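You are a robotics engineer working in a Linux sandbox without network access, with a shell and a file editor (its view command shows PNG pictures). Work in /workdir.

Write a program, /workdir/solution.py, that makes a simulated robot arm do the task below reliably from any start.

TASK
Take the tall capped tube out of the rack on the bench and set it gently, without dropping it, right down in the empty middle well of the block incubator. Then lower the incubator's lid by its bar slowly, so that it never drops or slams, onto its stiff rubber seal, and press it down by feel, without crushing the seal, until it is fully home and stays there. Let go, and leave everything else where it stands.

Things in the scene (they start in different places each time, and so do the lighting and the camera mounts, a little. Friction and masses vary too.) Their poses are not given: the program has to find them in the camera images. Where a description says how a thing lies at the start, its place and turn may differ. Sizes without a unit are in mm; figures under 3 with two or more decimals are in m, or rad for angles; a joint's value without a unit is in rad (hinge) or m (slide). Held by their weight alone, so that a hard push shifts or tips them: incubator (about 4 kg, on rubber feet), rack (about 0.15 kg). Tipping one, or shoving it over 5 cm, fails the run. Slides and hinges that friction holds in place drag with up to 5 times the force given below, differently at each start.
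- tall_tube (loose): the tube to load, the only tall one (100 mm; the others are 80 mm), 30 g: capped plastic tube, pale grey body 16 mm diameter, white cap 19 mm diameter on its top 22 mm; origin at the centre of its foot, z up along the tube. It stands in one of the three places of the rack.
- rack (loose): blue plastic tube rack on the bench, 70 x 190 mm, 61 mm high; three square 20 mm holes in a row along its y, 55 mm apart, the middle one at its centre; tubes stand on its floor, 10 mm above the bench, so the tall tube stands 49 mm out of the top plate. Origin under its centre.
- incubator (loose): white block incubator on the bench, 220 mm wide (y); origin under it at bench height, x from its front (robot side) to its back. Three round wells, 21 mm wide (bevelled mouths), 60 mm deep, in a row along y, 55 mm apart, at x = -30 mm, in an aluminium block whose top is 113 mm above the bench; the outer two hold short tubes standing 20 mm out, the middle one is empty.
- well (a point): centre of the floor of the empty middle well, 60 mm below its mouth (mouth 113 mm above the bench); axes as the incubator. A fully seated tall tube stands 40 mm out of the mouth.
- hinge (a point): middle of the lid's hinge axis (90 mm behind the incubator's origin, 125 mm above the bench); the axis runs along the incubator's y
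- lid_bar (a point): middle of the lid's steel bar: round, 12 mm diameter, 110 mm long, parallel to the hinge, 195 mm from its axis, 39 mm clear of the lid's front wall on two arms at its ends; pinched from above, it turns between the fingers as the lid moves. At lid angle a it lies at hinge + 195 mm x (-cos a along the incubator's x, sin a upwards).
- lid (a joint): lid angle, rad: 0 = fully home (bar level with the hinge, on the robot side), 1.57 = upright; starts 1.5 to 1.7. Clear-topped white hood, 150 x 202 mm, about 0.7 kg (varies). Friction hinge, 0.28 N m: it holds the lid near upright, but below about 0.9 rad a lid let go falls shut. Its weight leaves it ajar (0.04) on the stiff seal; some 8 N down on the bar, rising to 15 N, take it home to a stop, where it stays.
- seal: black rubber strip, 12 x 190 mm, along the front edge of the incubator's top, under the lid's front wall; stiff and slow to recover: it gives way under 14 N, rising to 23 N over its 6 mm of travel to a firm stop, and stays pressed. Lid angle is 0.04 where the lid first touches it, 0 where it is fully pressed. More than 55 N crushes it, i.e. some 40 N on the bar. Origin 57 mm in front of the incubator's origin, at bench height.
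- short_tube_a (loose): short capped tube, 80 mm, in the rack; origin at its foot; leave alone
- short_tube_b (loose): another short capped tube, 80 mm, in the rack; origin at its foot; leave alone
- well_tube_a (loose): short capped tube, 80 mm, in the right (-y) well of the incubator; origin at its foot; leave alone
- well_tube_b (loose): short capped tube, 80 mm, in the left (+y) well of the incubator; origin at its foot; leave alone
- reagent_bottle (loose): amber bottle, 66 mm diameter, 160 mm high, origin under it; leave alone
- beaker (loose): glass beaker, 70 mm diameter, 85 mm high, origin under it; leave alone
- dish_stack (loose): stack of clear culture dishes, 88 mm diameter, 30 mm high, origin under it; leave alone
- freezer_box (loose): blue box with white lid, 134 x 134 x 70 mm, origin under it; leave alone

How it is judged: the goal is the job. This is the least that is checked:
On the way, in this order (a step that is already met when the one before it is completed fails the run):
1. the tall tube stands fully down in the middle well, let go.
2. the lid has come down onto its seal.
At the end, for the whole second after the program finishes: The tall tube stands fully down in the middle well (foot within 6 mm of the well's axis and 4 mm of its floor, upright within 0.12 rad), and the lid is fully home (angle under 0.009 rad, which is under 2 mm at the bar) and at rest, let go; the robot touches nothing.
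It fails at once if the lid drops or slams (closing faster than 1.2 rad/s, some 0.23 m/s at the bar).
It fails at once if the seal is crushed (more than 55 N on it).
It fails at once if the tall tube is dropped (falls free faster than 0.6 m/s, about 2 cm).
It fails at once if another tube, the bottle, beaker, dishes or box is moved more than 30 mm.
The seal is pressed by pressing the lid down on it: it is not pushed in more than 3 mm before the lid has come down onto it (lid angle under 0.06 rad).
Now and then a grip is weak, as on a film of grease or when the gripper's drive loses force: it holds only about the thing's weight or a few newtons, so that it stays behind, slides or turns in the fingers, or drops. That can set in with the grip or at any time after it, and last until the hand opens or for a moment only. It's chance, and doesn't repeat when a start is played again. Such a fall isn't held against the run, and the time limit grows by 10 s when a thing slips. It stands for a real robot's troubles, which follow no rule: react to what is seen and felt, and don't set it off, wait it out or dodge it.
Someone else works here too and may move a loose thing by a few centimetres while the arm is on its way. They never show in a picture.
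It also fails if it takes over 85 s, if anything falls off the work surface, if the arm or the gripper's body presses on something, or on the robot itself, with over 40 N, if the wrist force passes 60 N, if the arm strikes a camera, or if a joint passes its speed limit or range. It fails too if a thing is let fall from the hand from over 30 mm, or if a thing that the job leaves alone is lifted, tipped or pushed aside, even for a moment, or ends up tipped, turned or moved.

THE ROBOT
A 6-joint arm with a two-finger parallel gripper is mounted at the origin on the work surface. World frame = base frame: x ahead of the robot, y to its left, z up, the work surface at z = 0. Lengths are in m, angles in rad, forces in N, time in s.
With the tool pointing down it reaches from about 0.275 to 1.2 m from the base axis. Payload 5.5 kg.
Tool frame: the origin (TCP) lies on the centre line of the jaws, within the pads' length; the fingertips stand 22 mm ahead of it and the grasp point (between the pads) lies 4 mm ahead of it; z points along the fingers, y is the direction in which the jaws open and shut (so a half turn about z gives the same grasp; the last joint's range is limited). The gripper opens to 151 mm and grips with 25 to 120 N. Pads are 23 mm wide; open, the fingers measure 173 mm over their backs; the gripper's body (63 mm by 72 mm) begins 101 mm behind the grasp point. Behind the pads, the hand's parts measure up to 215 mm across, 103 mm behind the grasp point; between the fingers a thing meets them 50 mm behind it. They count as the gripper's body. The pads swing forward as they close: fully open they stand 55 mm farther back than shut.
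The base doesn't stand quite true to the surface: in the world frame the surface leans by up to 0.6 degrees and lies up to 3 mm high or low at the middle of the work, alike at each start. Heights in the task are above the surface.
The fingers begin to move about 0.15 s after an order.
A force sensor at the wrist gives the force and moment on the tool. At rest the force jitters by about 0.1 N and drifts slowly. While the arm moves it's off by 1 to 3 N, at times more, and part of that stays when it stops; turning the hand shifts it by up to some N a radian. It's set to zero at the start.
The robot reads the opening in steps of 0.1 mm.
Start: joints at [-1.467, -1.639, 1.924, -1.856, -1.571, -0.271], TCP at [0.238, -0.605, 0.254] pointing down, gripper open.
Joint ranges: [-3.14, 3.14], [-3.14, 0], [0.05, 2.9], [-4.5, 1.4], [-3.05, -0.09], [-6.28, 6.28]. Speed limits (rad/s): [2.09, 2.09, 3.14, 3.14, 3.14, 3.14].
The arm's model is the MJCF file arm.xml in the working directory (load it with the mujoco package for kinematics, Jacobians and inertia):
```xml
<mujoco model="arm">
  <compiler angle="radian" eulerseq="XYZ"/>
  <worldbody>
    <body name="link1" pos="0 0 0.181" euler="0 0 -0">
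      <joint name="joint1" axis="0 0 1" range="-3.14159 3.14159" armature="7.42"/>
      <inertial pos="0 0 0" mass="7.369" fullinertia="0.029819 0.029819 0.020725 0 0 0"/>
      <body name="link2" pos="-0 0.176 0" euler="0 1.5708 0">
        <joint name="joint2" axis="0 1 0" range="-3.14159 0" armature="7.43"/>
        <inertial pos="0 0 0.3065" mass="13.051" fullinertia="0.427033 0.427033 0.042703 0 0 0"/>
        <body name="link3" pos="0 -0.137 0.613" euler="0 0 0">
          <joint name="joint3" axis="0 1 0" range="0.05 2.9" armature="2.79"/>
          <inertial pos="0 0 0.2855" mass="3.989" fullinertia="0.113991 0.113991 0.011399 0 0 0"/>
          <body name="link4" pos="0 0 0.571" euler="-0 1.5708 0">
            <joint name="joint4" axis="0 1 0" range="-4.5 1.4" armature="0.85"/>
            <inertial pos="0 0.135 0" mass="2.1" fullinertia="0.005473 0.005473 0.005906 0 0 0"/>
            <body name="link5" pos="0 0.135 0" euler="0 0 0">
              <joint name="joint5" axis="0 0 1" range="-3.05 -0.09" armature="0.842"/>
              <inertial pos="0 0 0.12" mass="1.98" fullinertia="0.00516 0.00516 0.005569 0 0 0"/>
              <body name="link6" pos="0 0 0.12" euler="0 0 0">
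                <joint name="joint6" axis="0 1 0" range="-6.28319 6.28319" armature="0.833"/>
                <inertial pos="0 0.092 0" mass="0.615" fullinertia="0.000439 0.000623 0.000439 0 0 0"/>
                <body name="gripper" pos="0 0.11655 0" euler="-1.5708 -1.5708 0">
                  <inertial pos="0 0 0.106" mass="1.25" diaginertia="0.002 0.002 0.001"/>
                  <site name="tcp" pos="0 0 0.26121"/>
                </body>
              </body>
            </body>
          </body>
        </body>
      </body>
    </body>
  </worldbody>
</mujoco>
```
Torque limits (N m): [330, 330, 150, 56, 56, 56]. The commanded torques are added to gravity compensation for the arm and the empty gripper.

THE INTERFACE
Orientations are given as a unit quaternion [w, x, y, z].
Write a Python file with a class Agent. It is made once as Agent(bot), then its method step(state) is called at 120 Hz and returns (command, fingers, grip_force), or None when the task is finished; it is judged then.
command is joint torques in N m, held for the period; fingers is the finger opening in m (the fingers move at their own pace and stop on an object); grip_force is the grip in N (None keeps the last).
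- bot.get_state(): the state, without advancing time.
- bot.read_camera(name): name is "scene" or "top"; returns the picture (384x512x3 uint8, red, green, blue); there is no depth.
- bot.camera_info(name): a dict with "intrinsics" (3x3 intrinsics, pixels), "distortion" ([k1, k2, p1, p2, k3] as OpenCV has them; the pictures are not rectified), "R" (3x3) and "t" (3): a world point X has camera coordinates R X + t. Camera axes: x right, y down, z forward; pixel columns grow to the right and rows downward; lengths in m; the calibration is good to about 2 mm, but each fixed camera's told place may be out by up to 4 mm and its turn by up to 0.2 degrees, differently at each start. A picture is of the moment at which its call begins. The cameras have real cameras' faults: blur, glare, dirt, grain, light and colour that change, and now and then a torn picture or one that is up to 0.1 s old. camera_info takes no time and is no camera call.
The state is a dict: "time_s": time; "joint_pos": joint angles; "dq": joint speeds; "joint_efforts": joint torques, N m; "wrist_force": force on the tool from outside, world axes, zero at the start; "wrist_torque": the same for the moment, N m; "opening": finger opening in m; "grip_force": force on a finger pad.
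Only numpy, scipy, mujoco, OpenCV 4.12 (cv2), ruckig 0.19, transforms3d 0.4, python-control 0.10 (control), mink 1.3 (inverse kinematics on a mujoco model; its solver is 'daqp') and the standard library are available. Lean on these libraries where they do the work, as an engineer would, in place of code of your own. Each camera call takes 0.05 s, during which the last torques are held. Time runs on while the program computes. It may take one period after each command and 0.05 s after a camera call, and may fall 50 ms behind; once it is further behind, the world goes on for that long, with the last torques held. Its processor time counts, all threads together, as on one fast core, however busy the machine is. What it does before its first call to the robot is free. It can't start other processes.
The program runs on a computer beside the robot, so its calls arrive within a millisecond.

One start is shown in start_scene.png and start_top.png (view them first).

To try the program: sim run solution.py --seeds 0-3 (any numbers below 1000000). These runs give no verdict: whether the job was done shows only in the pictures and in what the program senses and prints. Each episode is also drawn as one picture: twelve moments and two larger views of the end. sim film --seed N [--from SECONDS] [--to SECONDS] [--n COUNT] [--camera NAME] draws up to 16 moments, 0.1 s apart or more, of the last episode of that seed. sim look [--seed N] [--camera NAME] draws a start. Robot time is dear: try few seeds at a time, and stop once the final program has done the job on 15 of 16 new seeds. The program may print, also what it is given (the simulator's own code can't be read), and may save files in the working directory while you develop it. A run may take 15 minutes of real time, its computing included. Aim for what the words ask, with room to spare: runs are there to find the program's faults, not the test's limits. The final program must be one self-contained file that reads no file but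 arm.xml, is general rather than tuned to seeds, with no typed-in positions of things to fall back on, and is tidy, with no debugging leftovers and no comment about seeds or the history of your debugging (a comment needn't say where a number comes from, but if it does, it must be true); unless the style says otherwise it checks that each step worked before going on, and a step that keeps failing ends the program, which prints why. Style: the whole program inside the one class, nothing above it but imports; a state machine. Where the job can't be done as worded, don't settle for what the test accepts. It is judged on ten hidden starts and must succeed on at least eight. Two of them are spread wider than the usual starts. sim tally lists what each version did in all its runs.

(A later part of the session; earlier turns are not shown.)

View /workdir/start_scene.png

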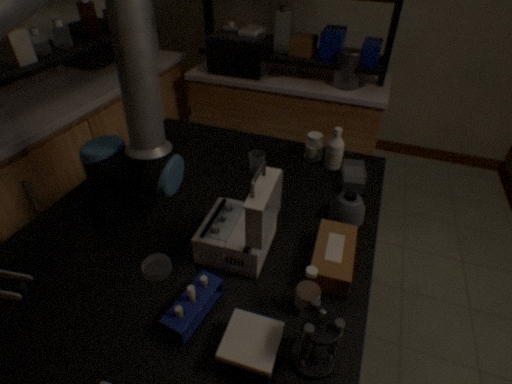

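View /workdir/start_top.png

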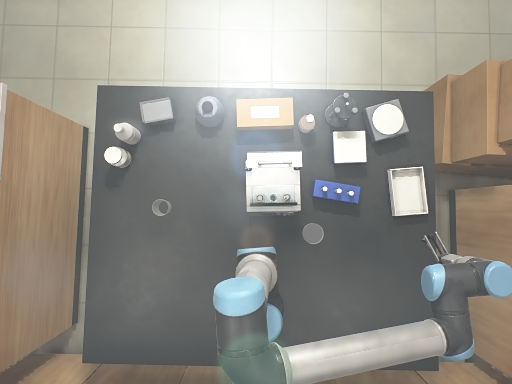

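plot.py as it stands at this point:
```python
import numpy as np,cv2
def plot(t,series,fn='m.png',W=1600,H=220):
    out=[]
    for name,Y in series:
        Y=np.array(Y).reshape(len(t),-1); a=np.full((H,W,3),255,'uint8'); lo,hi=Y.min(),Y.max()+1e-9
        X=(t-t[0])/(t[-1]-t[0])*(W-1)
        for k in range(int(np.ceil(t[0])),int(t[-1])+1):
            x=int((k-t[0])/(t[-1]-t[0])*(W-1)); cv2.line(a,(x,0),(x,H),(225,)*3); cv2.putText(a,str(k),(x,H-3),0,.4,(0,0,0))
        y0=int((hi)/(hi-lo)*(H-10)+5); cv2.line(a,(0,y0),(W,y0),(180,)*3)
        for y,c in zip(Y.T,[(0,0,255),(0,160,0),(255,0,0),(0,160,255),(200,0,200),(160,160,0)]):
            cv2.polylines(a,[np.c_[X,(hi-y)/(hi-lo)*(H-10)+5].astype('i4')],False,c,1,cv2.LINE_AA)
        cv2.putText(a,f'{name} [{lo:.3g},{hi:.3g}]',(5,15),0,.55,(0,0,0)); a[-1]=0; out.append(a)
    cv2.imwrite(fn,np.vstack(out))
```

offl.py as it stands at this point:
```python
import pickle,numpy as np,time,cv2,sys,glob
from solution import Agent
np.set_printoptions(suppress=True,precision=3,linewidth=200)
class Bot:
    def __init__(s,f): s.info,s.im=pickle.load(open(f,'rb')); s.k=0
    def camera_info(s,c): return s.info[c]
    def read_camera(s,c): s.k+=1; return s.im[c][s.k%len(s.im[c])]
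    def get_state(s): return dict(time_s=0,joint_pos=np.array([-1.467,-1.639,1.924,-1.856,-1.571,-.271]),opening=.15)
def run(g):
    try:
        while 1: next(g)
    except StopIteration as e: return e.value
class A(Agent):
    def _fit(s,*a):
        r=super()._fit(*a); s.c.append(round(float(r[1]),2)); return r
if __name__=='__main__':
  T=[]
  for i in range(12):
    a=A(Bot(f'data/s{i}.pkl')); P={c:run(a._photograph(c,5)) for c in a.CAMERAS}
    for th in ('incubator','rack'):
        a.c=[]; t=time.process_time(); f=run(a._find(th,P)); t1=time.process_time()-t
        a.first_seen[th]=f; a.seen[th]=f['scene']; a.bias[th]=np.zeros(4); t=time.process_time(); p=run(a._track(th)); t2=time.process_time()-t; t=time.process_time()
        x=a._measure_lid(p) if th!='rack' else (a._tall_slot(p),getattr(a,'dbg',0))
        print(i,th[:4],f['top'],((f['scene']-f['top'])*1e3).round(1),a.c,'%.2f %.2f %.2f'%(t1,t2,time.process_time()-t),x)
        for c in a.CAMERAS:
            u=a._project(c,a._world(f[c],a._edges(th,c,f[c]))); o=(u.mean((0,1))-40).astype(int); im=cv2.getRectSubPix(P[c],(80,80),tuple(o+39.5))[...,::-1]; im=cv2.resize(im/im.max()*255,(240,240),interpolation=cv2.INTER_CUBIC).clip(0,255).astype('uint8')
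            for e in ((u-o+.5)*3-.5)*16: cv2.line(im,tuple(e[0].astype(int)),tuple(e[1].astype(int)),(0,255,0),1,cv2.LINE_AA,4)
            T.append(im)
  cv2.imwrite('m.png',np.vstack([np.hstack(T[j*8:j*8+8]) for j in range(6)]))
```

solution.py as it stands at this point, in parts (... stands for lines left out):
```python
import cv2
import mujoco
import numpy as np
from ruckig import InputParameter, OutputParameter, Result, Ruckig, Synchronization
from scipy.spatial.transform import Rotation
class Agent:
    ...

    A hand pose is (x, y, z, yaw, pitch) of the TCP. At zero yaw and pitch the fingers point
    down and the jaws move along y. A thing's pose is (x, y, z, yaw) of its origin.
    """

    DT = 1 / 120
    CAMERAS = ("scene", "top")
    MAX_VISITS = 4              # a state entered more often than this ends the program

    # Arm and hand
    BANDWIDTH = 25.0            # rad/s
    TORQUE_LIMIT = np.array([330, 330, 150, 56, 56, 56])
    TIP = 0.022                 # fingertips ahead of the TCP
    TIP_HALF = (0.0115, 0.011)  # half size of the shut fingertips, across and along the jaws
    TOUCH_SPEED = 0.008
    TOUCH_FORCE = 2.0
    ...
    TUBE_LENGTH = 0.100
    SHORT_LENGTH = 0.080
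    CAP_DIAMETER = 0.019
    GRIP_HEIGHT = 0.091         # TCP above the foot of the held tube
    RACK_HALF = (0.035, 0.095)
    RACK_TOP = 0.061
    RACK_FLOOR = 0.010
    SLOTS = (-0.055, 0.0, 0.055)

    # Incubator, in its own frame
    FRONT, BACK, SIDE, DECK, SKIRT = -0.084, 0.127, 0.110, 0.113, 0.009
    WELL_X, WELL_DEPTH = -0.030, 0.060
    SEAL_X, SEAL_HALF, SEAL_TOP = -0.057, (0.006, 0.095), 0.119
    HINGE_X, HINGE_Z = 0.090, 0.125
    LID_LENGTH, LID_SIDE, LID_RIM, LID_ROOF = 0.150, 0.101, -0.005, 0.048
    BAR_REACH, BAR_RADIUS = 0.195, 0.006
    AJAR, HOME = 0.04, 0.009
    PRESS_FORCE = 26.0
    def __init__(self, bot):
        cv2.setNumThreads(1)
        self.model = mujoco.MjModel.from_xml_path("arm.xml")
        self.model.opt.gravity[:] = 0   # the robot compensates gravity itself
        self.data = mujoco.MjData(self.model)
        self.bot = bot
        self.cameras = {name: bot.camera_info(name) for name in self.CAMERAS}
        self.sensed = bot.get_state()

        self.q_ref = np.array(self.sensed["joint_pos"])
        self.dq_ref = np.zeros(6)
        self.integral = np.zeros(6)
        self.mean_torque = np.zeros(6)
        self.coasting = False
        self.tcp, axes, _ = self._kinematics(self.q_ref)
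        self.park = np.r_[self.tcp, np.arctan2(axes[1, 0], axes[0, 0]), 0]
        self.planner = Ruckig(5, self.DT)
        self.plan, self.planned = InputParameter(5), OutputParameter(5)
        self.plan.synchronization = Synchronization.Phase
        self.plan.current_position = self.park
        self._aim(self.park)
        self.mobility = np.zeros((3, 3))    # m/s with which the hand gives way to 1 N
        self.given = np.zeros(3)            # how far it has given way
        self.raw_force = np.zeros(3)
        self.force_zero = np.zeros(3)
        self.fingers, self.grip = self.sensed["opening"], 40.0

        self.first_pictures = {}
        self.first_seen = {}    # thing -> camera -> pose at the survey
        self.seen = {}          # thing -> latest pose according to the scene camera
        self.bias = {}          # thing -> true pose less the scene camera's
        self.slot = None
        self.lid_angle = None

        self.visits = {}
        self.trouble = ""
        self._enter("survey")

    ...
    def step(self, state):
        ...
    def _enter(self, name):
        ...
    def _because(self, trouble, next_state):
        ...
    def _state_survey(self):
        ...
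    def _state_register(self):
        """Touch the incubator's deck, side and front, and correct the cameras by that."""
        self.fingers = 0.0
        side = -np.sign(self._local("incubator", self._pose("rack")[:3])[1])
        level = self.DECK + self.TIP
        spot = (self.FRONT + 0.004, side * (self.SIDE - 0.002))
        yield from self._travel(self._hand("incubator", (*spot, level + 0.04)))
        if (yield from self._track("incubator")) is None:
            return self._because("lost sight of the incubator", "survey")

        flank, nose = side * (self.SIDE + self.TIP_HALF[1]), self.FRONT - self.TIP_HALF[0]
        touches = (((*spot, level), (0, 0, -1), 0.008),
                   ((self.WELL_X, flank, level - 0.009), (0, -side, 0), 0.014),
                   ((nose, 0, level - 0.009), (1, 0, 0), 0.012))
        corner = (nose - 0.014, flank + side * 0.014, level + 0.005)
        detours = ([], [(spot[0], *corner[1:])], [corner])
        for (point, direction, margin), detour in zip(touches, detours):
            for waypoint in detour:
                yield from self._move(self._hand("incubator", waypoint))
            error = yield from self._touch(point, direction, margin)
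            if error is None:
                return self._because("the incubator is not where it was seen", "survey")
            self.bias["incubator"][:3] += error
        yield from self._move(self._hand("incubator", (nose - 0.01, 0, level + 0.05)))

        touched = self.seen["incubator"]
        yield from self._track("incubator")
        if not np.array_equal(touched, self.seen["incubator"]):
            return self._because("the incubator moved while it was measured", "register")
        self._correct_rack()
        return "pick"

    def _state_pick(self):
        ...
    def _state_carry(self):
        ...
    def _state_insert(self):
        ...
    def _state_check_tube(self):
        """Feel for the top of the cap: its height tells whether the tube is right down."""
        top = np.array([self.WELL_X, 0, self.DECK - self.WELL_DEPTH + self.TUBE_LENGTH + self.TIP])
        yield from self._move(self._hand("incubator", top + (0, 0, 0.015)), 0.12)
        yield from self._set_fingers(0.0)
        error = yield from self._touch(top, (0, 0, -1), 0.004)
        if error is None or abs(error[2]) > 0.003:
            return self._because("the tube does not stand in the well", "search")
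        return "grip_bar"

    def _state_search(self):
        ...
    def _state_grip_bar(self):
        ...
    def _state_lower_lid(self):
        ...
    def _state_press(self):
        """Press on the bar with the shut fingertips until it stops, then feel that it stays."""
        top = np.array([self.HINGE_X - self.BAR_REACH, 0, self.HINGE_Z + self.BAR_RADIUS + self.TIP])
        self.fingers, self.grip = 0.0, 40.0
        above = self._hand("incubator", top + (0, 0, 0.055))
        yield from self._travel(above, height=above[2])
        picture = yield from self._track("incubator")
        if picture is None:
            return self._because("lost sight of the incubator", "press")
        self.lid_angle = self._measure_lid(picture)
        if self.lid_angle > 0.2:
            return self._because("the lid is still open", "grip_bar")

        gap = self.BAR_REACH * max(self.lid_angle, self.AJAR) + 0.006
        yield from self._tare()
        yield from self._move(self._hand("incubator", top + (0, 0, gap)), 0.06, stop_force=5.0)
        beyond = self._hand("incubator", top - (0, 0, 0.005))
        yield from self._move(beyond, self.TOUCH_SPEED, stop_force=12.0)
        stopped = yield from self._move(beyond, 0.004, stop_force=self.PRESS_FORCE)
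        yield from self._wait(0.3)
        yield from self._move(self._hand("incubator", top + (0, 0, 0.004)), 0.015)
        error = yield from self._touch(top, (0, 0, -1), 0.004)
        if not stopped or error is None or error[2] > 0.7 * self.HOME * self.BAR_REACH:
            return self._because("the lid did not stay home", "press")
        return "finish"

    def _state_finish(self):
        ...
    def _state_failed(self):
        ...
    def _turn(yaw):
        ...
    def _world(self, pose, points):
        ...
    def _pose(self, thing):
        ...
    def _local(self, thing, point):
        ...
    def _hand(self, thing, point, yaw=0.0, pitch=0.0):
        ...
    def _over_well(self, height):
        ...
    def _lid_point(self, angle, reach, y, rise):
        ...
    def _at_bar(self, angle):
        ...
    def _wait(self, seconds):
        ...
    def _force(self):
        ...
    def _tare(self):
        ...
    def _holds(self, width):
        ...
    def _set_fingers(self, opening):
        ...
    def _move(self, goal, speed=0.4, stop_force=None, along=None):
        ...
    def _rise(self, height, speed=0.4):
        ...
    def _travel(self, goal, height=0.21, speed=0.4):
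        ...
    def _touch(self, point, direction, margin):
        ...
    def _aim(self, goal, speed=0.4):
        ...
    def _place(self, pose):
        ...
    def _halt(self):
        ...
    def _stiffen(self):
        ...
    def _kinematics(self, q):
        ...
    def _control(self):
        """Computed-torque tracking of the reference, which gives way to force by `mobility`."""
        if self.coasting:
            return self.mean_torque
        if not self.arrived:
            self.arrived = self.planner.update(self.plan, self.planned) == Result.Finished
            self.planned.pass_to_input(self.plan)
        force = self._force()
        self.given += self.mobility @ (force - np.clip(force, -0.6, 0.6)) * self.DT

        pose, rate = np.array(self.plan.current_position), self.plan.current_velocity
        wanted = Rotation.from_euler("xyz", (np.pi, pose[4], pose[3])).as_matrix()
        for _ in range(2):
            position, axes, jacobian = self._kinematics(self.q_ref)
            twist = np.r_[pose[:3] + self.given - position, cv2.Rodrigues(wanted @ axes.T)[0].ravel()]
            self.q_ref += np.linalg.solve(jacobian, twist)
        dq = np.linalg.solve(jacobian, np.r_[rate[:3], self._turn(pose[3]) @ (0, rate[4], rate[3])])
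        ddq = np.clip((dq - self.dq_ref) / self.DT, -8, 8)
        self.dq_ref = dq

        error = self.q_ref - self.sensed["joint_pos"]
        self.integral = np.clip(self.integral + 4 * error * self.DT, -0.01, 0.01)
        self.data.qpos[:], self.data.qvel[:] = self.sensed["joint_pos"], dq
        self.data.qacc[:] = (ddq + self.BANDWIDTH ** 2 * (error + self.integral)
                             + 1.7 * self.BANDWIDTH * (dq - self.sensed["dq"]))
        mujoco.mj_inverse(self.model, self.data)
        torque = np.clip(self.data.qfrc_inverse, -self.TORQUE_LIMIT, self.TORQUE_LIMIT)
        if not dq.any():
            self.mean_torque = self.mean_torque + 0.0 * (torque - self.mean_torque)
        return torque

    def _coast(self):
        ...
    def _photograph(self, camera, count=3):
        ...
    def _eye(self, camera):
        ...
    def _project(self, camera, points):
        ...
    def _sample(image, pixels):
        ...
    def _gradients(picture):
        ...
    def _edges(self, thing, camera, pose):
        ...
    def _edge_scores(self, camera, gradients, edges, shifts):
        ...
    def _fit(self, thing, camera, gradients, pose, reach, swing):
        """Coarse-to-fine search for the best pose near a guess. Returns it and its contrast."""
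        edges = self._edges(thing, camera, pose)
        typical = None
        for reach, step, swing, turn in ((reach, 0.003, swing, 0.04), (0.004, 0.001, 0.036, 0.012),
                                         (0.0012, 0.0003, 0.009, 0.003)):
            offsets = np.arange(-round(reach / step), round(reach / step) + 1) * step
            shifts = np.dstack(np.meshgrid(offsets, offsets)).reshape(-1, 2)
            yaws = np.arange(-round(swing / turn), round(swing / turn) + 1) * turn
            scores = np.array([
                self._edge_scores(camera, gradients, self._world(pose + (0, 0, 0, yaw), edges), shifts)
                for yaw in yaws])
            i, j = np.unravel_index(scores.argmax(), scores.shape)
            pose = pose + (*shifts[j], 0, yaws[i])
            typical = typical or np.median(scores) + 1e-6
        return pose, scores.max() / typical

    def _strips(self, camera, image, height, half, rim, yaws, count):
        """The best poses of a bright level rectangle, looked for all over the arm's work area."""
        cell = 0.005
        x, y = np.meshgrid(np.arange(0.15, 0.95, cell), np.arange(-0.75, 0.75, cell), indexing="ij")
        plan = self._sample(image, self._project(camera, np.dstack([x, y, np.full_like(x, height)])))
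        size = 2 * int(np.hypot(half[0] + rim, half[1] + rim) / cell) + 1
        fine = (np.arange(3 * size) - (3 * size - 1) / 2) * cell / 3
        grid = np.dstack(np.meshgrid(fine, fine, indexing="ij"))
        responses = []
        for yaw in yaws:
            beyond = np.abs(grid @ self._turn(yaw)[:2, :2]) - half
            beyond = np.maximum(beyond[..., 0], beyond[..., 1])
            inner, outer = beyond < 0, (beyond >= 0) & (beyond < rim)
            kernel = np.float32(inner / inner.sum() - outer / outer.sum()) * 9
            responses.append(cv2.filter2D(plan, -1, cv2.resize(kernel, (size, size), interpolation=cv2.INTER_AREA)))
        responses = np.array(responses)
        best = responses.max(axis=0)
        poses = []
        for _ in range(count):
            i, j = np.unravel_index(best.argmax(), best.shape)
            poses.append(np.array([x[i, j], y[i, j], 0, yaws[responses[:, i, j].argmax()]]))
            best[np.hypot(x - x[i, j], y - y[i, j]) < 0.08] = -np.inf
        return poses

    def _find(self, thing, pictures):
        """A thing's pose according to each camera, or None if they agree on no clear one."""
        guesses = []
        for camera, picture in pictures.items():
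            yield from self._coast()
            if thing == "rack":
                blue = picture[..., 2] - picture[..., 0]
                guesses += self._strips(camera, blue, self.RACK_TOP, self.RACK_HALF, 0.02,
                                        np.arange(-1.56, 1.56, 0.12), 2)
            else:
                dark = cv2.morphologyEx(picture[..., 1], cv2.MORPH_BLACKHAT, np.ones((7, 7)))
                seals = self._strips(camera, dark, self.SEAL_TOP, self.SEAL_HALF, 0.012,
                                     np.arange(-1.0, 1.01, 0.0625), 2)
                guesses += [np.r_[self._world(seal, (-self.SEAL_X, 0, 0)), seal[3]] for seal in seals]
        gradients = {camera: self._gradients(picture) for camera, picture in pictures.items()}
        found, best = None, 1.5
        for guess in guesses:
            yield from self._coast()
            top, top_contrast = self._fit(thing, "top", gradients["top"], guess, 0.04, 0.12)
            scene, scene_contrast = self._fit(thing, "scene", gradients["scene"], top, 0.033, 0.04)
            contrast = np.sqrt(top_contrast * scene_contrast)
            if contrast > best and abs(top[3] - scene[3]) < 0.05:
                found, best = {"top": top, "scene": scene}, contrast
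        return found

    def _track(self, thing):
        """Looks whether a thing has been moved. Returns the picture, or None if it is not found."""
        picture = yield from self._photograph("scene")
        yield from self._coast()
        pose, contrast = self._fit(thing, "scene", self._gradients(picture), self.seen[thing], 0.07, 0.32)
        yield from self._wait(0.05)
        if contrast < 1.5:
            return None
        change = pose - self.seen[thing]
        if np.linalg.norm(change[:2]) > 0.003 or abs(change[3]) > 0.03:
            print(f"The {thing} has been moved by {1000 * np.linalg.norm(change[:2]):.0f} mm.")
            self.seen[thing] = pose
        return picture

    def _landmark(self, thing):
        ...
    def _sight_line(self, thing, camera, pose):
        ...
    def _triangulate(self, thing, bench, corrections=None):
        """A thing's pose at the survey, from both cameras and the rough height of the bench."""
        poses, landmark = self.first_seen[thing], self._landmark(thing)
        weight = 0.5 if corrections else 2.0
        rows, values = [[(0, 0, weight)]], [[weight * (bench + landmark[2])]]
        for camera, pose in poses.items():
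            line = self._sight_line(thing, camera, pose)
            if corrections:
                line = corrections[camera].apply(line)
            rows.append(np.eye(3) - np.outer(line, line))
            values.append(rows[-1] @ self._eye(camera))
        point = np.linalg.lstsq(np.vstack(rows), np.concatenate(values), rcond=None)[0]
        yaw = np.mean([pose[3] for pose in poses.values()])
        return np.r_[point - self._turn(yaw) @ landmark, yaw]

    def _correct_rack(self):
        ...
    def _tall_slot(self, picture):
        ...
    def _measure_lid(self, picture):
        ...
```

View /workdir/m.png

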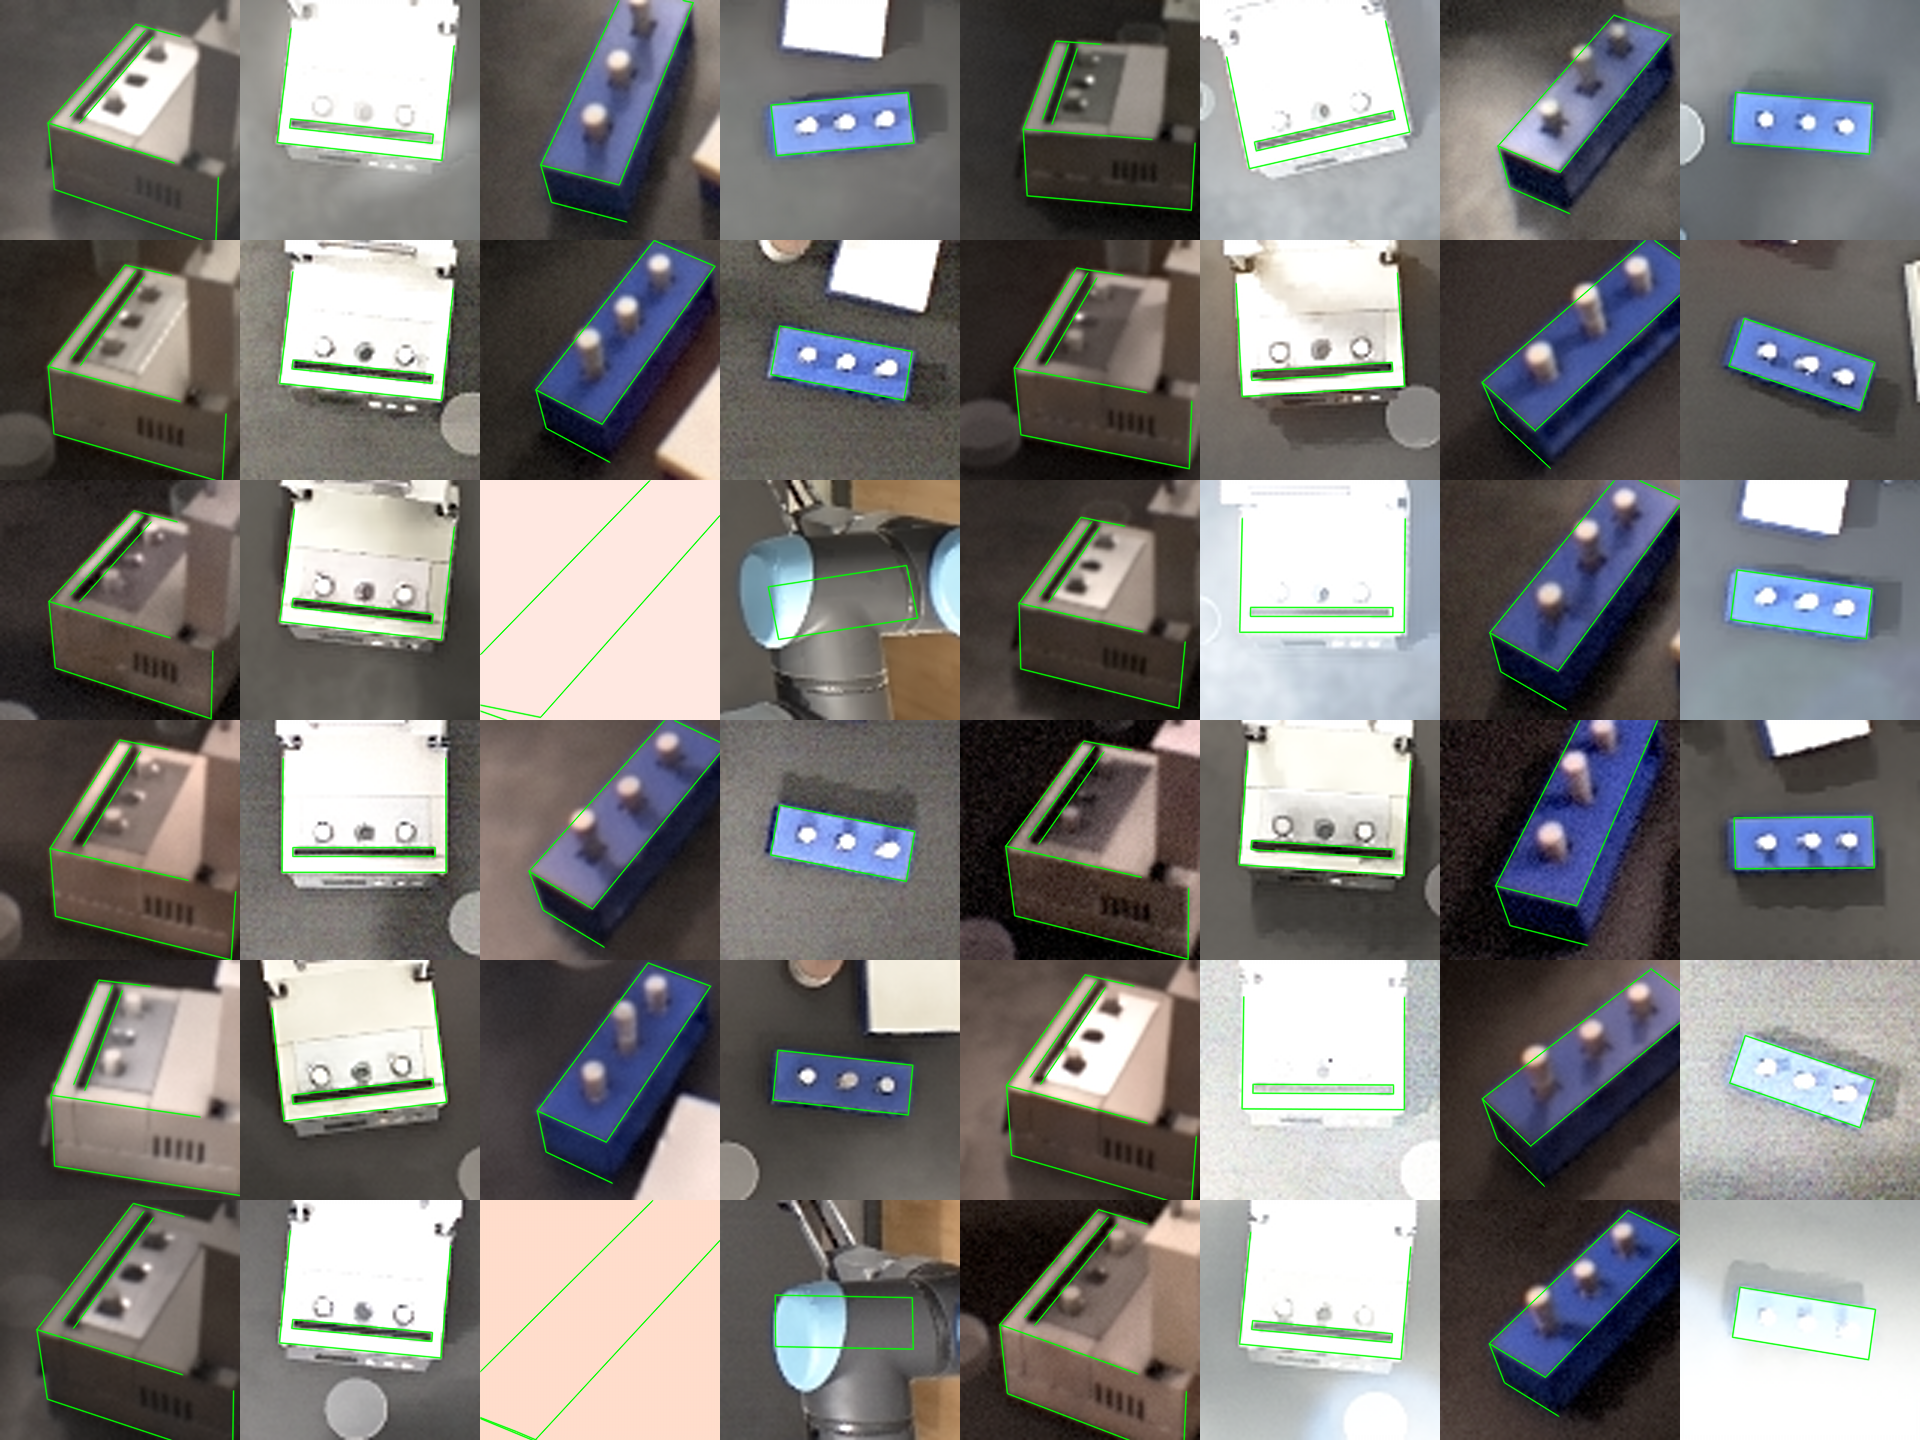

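```bash
cd /workdir; cat > ed.py <<'E'
def sub(a,b,f='solution.py'):
    s=open(f).read(); assert s.count(a)==1,(s.count(a),a); open(f,'w').write(s.replace(a,b))
def between(a,b,new,f='solution.py'):
    s=open(f).read(); i=s.index(a); j=s.index(b,i); open(f,'w').write(s[:i]+new+s[j:])
E
cat > e1.py <<'E'
from ed import *
between('        found, best = None, 1.5','    def _track','''        fits = []
        for guess in guesses:
            yield from self._coast()
            pose, score, contrast = self._fit(thing, "scene", gradients["scene"], guess, 0.045, 0.16)
            if thing == "rack":
                plate = [[(x, y, self.RACK_TOP) for x in (-0.025, 0.025) for y in np.linspace(-0.085, 0.085, 9)]]
                colours = self._sample(pictures["scene"], self._project("scene", self._world(pose, plate)))[0]
                score *= np.percentile(colours[:, 2] - colours[:, :2].max(axis=1), 30)
            if contrast > self.CLEAR_FIT and score > 0:
                fits.append((score, pose))
        if not fits:
            return None
        found = {"scene": max(fits, key=lambda fit: fit[0])[1]}
        top, _, contrast = self._fit(thing, "top", gradients["top"], found["scene"], 0.036, 0.08)
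        if contrast > 2.0 and np.all(np.abs(top - found["scene"]) < (0.02, 0.028, 1, 0.06)):
            found["top"] = top      # glare can wipe the thing out of the top picture
        return found

''')
sub('''        """A thing's pose according to each camera, or None if they agree on no clear one."""''','''        """A thing's pose according to each camera that shows it clearly, or None."""''')
sub('return pose, scores.max() / typical','return pose, scores.max(), scores.max() / typical')
sub('np.median(scores) + 1e-6','np.median(scores) + 1.0')
sub('Returns it and its contrast.','Returns pose, score and contrast.')
sub('pose, contrast = self._fit(thing, "scene", self._g','pose, _, contrast = self._fit(thing, "scene", self._g')
sub('if contrast < 1.5:','if contrast < self.CLEAR_FIT:')
sub('''    MAX_VISITS = 4 ''','''    CLEAR_FIT = 1.7             # least edge score of a fit, over that of the poses around it
    MAX_VISITS = 4 ''')
sub('''        plan = self._sample(image, self._project(camera, np.dstack([x, y, np.full_like(x, height)])))
''','''        places = np.dstack([x, y, np.full_like(x, height)])
        plan = self._sample(image, self._project(camera, places))
        pixels = self._project("scene", places)
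        in_view = np.all((pixels > 0) & (pixels < image.shape[::-1]), axis=2)
''')
sub('best = responses.max(axis=0)','best = np.where(in_view, responses.max(axis=0), -np.inf)')
sub('yaw = np.mean([pose[3] for pose in poses.values()])','yaw = poses.get("top", poses["scene"])[3]')
sub('''        if not dq.any():
            self.mean_torque = self.mean_torque + 0.0 * (torque - self.mean_torque)
        return torque
''','')
sub('torque = np.clip(self.data.qfrc','return np.clip(self.data.qfrc')
sub('return self.mean_torque','return np.zeros(6)')
sub('        self.mean_torque = np.zeros(6)\n','')
E
python e1.py; python offl.py; cat > scan.py <<'E'
from offl import *
D=[]
for i in range(12):
    a=Agent(Bot(f'data/s{i}.pkl')); P={c:run(a._photograph(c,5)) for c in a.CAMERAS}; D.append((a,a._gradients(P['scene']),run(a._find('incubator',P))))
for k,vals in dict(BACK=[.118,.12,.122,.124,.126,.128,.13],SKIRT=[.004,.006,.008,.01,.012],FRONT=[-.082,-.083,-.084,-.085,-.086,-.087],SEAL_TOP=[.117,.119,.121,.123,.125],DECK=[.109,.111,.113,.115]).items():
    o=getattr(Agent,k)
    for v in vals:
        setattr(Agent,k,v); r=[a._fit('incubator','scene',g,f['scene'],.009,.04) for a,g,f in D]; dy=np.array([x[0][3]-d[2]['top'][3] for x,d in zip(r,D)])
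        print(k,v,np.mean([x[1] for x in r]).round(1),dy.mean().round(4),dy.std().round(4))
    setattr(Agent,k,o)
E
python scan.py
```

```text
0 incu [ 0.518  0.128  0.    -0.113] [-7.7 -1.7  0.   3. ] [1062.91, 777.95, 1062.91, 832.23, 1161.28, 1077.47] 0.34 0.05 0.02 1.6300000000000001
0 rack [ 0.523 -0.317  0.     0.086] [-4.7 -3.3  0.  -3. ] [597.39, 387.92, 597.39, 464.61, 670.66, 596.69] 0.23 0.04 0.00 (0.055, array([0.097, 0.111, 0.341], dtype=float32))
1 incu [0.45  0.284 0.    0.206] [  5.7 -13.    0.   -6. ] [901.66, 506.26, 901.05, 597.79, 1021.71, 893.84] 0.26 0.05 0.02 1.59
1 rack [ 0.394 -0.211  0.    -0.101] [  6.7 -13.    0.    9. ] [441.01, 335.17, 561.24, 351.1, 649.94, 564.6] 0.23 0.04 0.00 (0.0, array([ 0.065,  0.436, -0.113], dtype=float32))
2 incu [ 0.572  0.145  0.    -0.088] [-4.4 -1.3  0.  12. ] [1081.7, 715.04, 1081.76, 721.84, 1544.84, 1074.57] 0.26 0.05 0.02 1.49
2 rack [ 0.555 -0.266  0.    -0.178] [-4.7 -3.7  0.  15. ] [538.2, 451.21, 538.2, 451.21, 679.55, 531.38] 0.24 0.04 0.00 (-0.055, array([0.599, 0.076, 0.064], dtype=float32))
3 incu [0.488 0.156 0.    0.088] [  2.7  -3.6   0.  -31. ] [1068.98, 711.57, 1069.0, 712.08, 1543.88, 1061.84] 0.26 0.05 0.02 1.61
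3 rack [ 0.446 -0.38   0.    -0.305] [ 2.7  1.3  0.  -6. ] [571.95, 282.47, 571.95, 520.1, 650.95, 570.29] 0.24 0.04 0.00 (0.0, array([0.031, 0.624, 0.026], dtype=float32))
4 incu [ 0.484  0.19   0.    -0.097] [-0.7  2.3  0.   0. ] [900.49, 467.96, 900.65, 612.71, 1468.29, 916.76] 0.25 0.05 0.02 1.59
4 rack [ 0.452 -0.217  0.    -0.212] [ 3.3 -0.3  0.  -6. ] [552.14, 310.94, 552.14, 380.15, 749.46, 552.52] 0.23 0.04 0.00 (-0.055, array([0.652, 0.053, 0.019], dtype=float32))
5 incu [ 0.54   0.27   0.    -0.015] [-0.6 -4.   0.  -3. ] [987.7, 771.9, 987.7, 299.86, 789.86, 986.56] 0.25 0.05 0.02 1.48
5 rack [ 0.525 -0.327  0.    -0.154] [ 4.7 -5.7  0.  -3. ] [542.34, 377.85, 542.34, 415.39, 621.41, 538.88] 0.24 0.04 0.00 (0.0, array([ 0.079,  0.541, -0.015], dtype=float32))
6 incu [0.533 0.096 0.    0.012] [ 3.  -1.3  0.  -6. ] [1076.18, 712.66, 1076.18, 712.66, 1516.37, 1075.07] 0.27 0.05 0.02 1.56
6 rack [ 0.454 -0.333  0.    -0.181] [4. 1. 0. 9.] [709.56, 383.07, 709.56, 493.17, 737.42, 706.14] 0.23 0.04 0.00 (-0.055, array([0.43 , 0.054, 0.077], dtype=float32))
7 incu [ 0.514  0.096  0.    -0.035] [  2.7  -1.6   0.  -28. ] [729.0, 508.57, 729.0, 495.54, 1582.75, 724.29] 0.27 0.05 0.02 1.58
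7 rack [ 0.494 -0.351  0.     0.037] [1.3 1.  0.  9. ] [394.06, 295.29, 394.06, 392.29, 684.3, 397.96] 0.24 0.04 0.00 (0.0, array([0.107, 0.685, 0.023], dtype=float32))
8 incu [0.578 0.097 0.    0.146] [ 8.  -9.3  0.  -6. ] [1364.46, 1059.5, 1364.46, 1054.09, 1555.11, 1363.98] 0.26 0.05 0.02 1.58
8 rack [ 0.542 -0.248  0.    -0.086] [ 9.  -5.3  0.   0. ] [566.1, 547.61, 566.1, 547.61, 545.66, 566.3] 0.23 0.04 0.00 (0.0, array([ 0.005,  0.552, -0.024], dtype=float32))
9 incu [ 0.582  0.082  0.    -0.032] [ -8.    0.3   0.  -15. ] [1264.97, 882.25, 1264.97, 446.56, 676.03, 1266.27] 0.27 0.05 0.02 1.6
9 rack [ 0.434 -0.299  0.    -0.357] [-4.7 -2.3  0.  -9. ] [749.76, 472.53, 564.24, 390.2, 604.05, 565.51] 0.23 0.04 0.00 (-0.055, array([0.528, 0.011, 0.028], dtype=float32))
10 incu [ 0.537 -0.032  0.    -0.068] [ 3.7 -1.4  0.  -6. ] [1039.29, 752.06, 1039.29, 723.63, 1469.22, 1038.49] 0.26 0.05 0.02 1.61
10 rack [ 0.388 -0.379  0.     0.17 ] [ 6.3 -1.6  0.   6. ] [396.19, 328.7, 469.96, 380.32, 657.82, 469.22] 0.23 0.04 0.00 (0.0, array([0.04 , 0.369, 0.029], dtype=float32))
11 incu [ 0.531  0.026  0.    -0.1  ] [ 3.3 -6.7  0.  -6. ] [956.75, 491.84, 956.54, 618.24, 1081.47, 958.34] 0.26 0.05 0.02 1.51
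11 rack [ 0.353 -0.261  0.    -0.169] [ 4.  -3.3  0.  -9. ] [532.28, 252.9, 277.22, 532.28, 396.32, 532.6] 0.24 0.04 0.00 (-0.055, array([0.622, 0.051, 0.059], dtype=float32))
BACK 0.118 1018.2 0.01 0.0068
BACK 0.12 1027.5 0.006 0.0067
BACK 0.122 1033.6 0.0017 0.0085
BACK 0.124 1036.8 -0.0024 0.0093
BACK 0.126 1037.0 -0.0062 0.0121
BACK 0.128 1035.7 -0.0068 0.0099
BACK 0.13 1033.7 -0.006 0.0083
SKIRT 0.004 1023.2 -0.0013 0.0097
SKIRT 0.006 1030.4 -0.0027 0.01
SKIRT 0.008 1035.0 -0.0079 0.0118
SKIRT 0.01 1036.4 -0.0092 0.0123
SKIRT 0.012 1034.8 -0.0077 0.0109
FRONT -0.082 1032.6 -0.0082 0.0105
FRONT -0.083 1035.8 -0.0074 0.011
FRONT -0.084 1036.1 -0.0079 0.0121
FRONT -0.085 1034.0 -0.0052 0.0102
FRONT -0.086 1028.9 -0.0046 0.01
FRONT -0.087 1020.8 -0.0038 0.0111
SEAL_TOP 0.117 1036.8 -0.0069 0.0103
SEAL_TOP 0.119 1036.1 -0.0079 0.0121
SEAL_TOP 0.121 1032.2 -0.0082 0.012
SEAL_TOP 0.123 1025.3 -0.0054 0.0095
SEAL_TOP 0.125 1015.2 -0.0057 0.0101
DECK 0.109 1017.2 -0.0094 0.0118
DECK 0.111 1030.8 -0.0084 0.0123
DECK 0.113 1036.1 -0.0079 0.0121
DECK 0.115 1033.6 -0.0029 0.0099
```

```bash
cd /workdir; sed -i 's/-0.084, 0.127, 0.110/-0.084, 0.122, 0.110/' solution.py
cat > g.py <<'E'
from offl import *
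for i in (1,9,10):
    a=Agent(Bot(f'data/s{i}.pkl')); P={c:run(a._photograph(c,5)) for c in a.CAMERAS}
    for c in P: print(i,c,a._strips(c,P[c][...,2]-P[c][...,0],.061,a.RACK_HALF,.02,np.arange(-1.56,1.56,.12),2))
E
python g.py
cat > devtail.py <<'E'

import pickle as _pk, time as _tm
_Base=Agent
class Agent(_Base):
    def __init__(s,bot):
        s.L=[]; s.pics=[]; s.marks=[]; np.set_printoptions(suppress=True,precision=1,linewidth=200)
        super().__init__(bot); s.tag='%06d'%(int(abs(s.cameras['top']['t'][0])*1e9)%1000000); print('TAG',s.tag)
    def _enter(s,n):
        s.marks.append((n,round(s.sensed['time_s'],1))); super()._enter(n)
    def _photograph(s,c,count=3):
        p=yield from super()._photograph(c,count); s.pics.append((s.sensed['time_s'],s.state,c,p.astype('f2'))); return p
    def _touch(s,*a):
        e=yield from super()._touch(*a); s.marks.append(('touch',None if e is None else (e*1e3).round(1).tolist())); return e
    def _stiffen(s):
        s.marks.append(('given',(s.given*1e3).round(1).tolist(),(s._local('incubator',s.tcp)*1e3).round(1).tolist() if s.seen else 0)); super()._stiffen()
    def dump(s):
        _pk.dump(dict(L=np.array(s.L),pics=s.pics,info=s.cameras,marks=s.marks,seen=s.seen,bias=s.bias,first=s.first_seen),open('data/run_%s.pkl'%s.tag,'wb'))
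    def step(s,st):
        n=len(s.marks); r=super().step(st)
        s.L.append(np.r_[st['time_s'],s.tcp,s._force(),st['opening'],st['grip_force'],s.given,s.plan.current_position,st['wrist_torque'],st['wrist_force']])
        for m in s.marks[n:]: print(*m,end=' | ')
        if r is None or (st['time_s']>83 and not hasattr(s,'dd')):
            s.dd=1; print({k:(s._pose(k)*1e3,v*1e3) for k,v in s.bias.items()}); s.dump()
        return r
E
cat > r.sh <<'E'
#!/bin/bash
cat solution.py devtail.py $2 > dev.py; sim run dev.py --seeds $1 > last.log; grep -v -E "drawn|TAG" last.log
awk '/^seed [0-9]+:/{s=$2; sub(":","",s)} /TAG/{print "mv data/run_"$2".pkl data/r"s".pkl"}' last.log | sh
E
cat > pl.py <<'E'
import sys,pickle,numpy as np; from plot import plot
D=pickle.load(open(f'data/r{sys.argv[1]}.pkl','rb')); L=D['L']
if len(sys.argv)>2: L=L[(L[:,0]>float(sys.argv[2]))&(L[:,0]<float(sys.argv[3]))]
plot(L[:,0],[('xy',(L[:,1:3]-L[0,1:3])*1e3),('z',L[:,3]*1e3),('F',L[:,4:7]),('open',L[:,7].clip(0,.05)*1e3),('grip',L[:,8]),('given',L[:,9:12]*1e3)],'p.png',H=190)
E
chmod +x r.sh; time ./r.sh 4; python pl.py 4; tail -2 last.log
```

View /workdir/p.png

```text
1 scene [array([0.82 , 0.015, 0.   , 0.   ]), array([0.92 , 0.015, 0.   , 0.   ])]
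1 top [array([ 0.395, -0.21 ,  0.   , -0.12 ]), array([ 0.405, -0.13 ,  0.   , -0.12 ])]
9 scene [array([0.54, 0.14, 0.  , 0.  ]), array([ 0.445, -0.315,  0.   , -0.72 ])]
9 top [array([ 0.435, -0.295,  0.   , -0.36 ]), array([ 0.395, -0.365,  0.   , -1.2  ])]
10 scene [array([ 0.41, -0.39,  0.  , -0.12]), array([0.92, 0.02, 0.  , 0.  ])]
10 top [array([ 0.39 , -0.375,  0.   ,  0.12 ]), array([0.82, 0.  , 0.  , 0.  ])]
seed 4: ran (34.73 s, 0.33 s of it while the program computed)
  peaks (forces smoothed over 0.04 s; joint_speed as a share of its limit): {'wrist_N': 8.23, 'joint_speed': 0.6}
  printed:
    register 2.0 | touch [0.0, 0.0, -6.1] | touch [0.2, 1.8, -0.0] | touch [0.9, -0.1, 0.0] | pick 16.5 | carry 23.4 | insert 26.5 | given [0.0, -0.0, 0.0] [-29.9, -0.0, 145.0] | check_tube 31.1 | 33.1 s, check_tube: the tube does not stand in the well
    touch [-0.0, -0.0, 4.3] | search 33.1 | failed 33.1 | given [0.0, 0.0, 0.0] [-30.2, -0.1, 183.0] | Giving up: the tube does not stand in the well
    {'incubator': (array([485.3, 192.3,  -5.9, -99.5]), array([  1.4,  -0.2,  -5.9, -12. ])), 'rack': (array([ 453.9, -216.5,   -7.3, -215. ]), array([-1.1,  0.9, -7.3, -3. ]))}
1 run
seed 4 drawn, picture: /workdir/pics/film_14_4.png
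1 run

real	0m43.044s
user	0m0.028s
sys	0m0.022s
```

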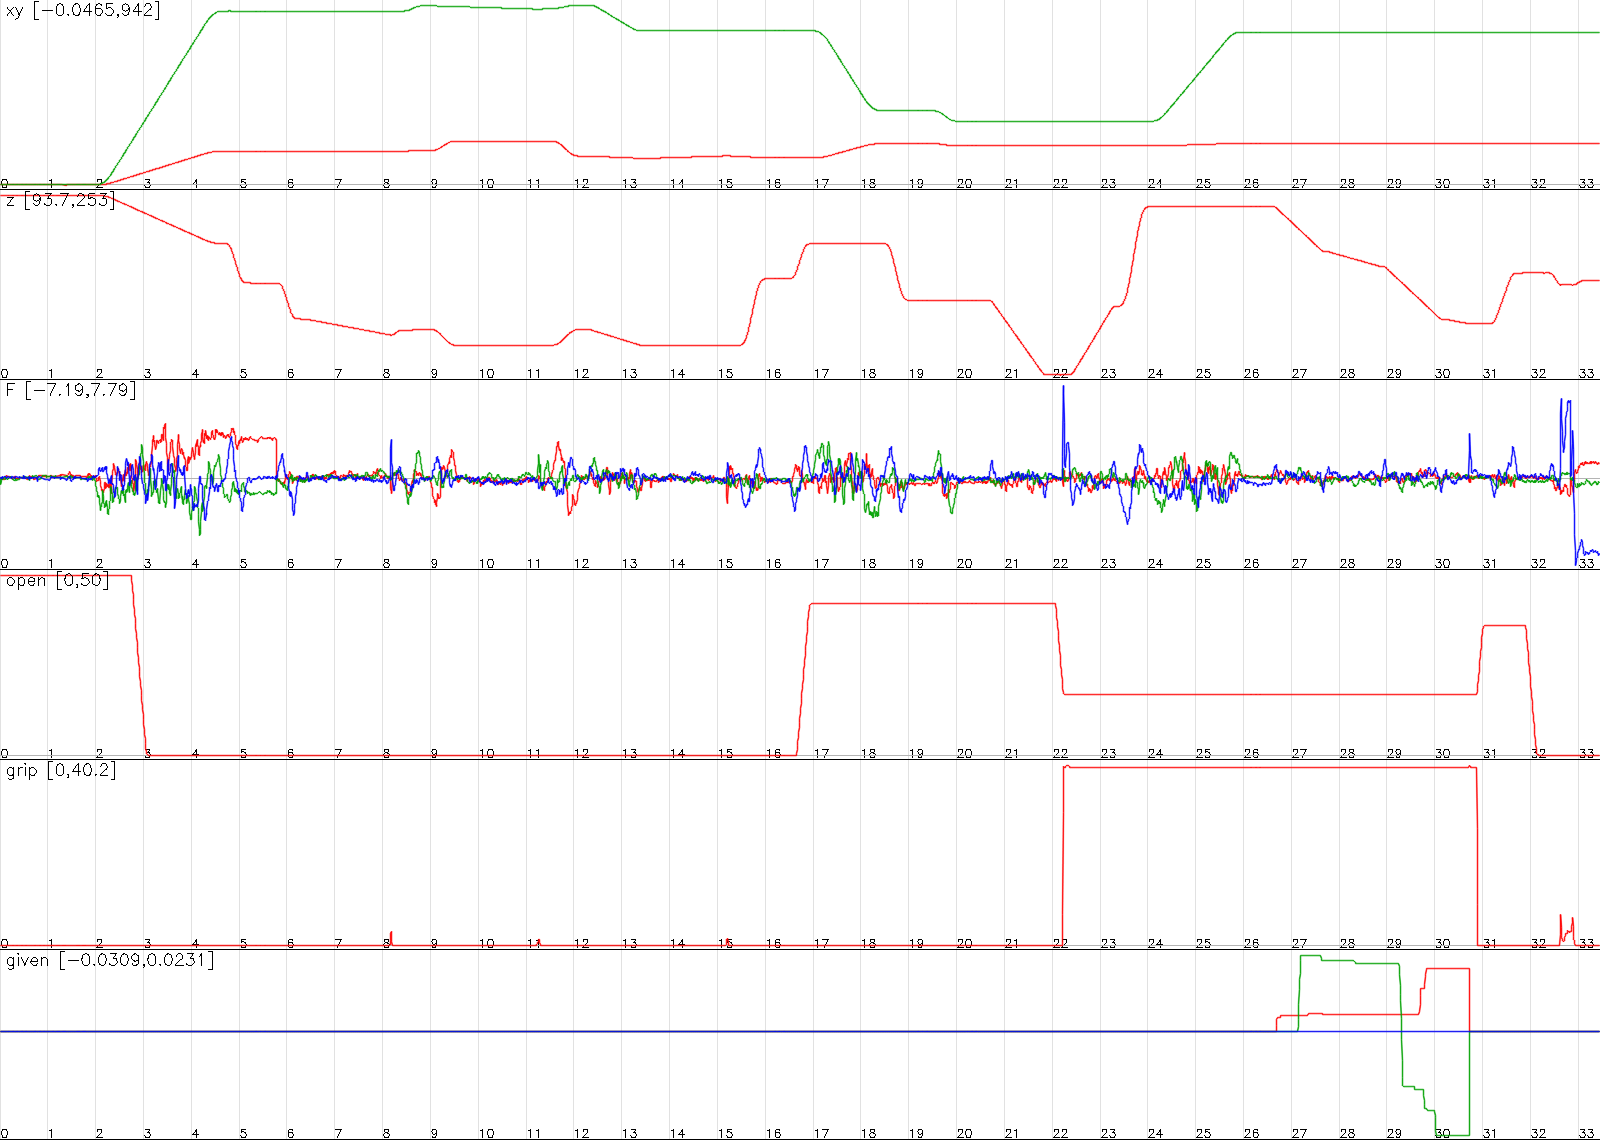

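```bash
cd /workdir; cat > e2.py <<'E'
from ed import *
sub('spot = (self.FRONT + 0.004, side * (self.SIDE - 0.002))','spot = (self.WELL_X + 0.028, 0)')
sub('''detours = ([], [(spot[0], *corner[1:])], [corner])''','''detours = ([], [(*spot, level + 0.035), (self.WELL_X, corner[1], level + 0.035)], [corner])''')
sub("Touch the incubator's deck,","Touch the incubator's block,")
sub('blue = picture[..., 2] - picture[..., 0]','blue = np.maximum(picture[..., 2] - picture[..., 0], 0)')
sub('guess, 0.045, 0.16)','guess, 0.045, 0.4)')
sub('(0, 0, -1), 0.004)\n        if error is None or abs','(0, 0, -1), 0.005)\n        if error is None or abs')
E
python e2.py; sed -i 's/P\[c\]\[...,2\]-P\[c\]\[...,0\]/np.maximum(P[c][...,2]-P[c][...,0],0)/' g.py; python g.py;  ./r.sh 4; python pl.py 4 26 90; tail -2 last.log
```

View /workdir/p.png

```text
1 scene [array([ 0.43, -0.22,  0.  ,  0.  ]), array([ 0.4  , -0.145,  0.   ,  0.72 ])]
1 top [array([ 0.395, -0.21 ,  0.   , -0.12 ]), array([ 0.405, -0.13 ,  0.   , -0.12 ])]
9 scene [array([ 0.43 , -0.305,  0.   , -0.36 ]), array([ 0.44 , -0.385,  0.   ,  0.72 ])]
9 top [array([ 0.435, -0.295,  0.   , -0.36 ]), array([ 0.45 , -0.215,  0.   ,  0.36 ])]
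10 scene [array([ 0.41 , -0.395,  0.   , -0.12 ]), array([ 0.425, -0.475,  0.   ,  0.36 ])]
10 top [array([ 0.39 , -0.375,  0.   ,  0.12 ]), array([ 0.375, -0.295,  0.   ,  0.12 ])]
seed 4: ran (61.59 s, 0.44 s of it while the program computed)
  peaks (forces smoothed over 0.04 s; joint_speed as a share of its limit): {'wrist_N': 18.37, 'joint_speed': 0.52}
  printed:
    register 2.0 | touch [0.0, 0.0, -1.7] | touch [0.2, 1.7, -0.0] | touch [0.9, -0.1, 0.0] | pick 16.5 | carry 23.4 | insert 26.4 | given [0.0, -0.0, 0.0] [-29.9, -0.0, 144.5] | check_tube 31.2 | touch [-0.0, -0.0, 0.1] | grip_bar 33.8 | given [0.4, -0.0, 0.0] [94.8, -0.0, 325.7] | lower_lid 38.5 | given [1.3, -0.9, 1.9] [-103.0, -0.7, 139.6] | press 45.4 | The incubator has been moved by 81 mm.
    47.4 s, press: the lid is still open
    grip_bar 47.4 | The incubator has been moved by 3 mm.
    given [0.0, 0.0, 0.0] [141.9, 0.0, 318.0] | 52.8 s, grip_bar: the fingers missed the bar
    grip_bar 52.8 | given [0.0, 0.0, 0.0] [141.8, 0.0, 318.0] | 56.4 s, grip_bar: the fingers missed the bar
    grip_bar 56.4 | given [0.0, 0.0, 0.0] [141.9, 0.0, 318.0] | 60.0 s, grip_bar: the fingers missed the bar
    grip_bar 60.0 | given [0.0, 0.0, 0.0] [141.9, 0.0, 318.0] | Giving up: 'grip_bar' keeps failing: the fingers missed the bar
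    {'incubator': (array([ 454.4,  269.7,   -1.6, -154.5]), array([  1.5,  -0.2,  -1.6, -12. ])), 'rack': (array([ 454. , -215.6,   -3.5, -215. ]), array([-1. ,  1.8, -3.5, -3. ]))}
1 run
seed 4 drawn, picture: /workdir/pics/film_15_4.png
1 run
```

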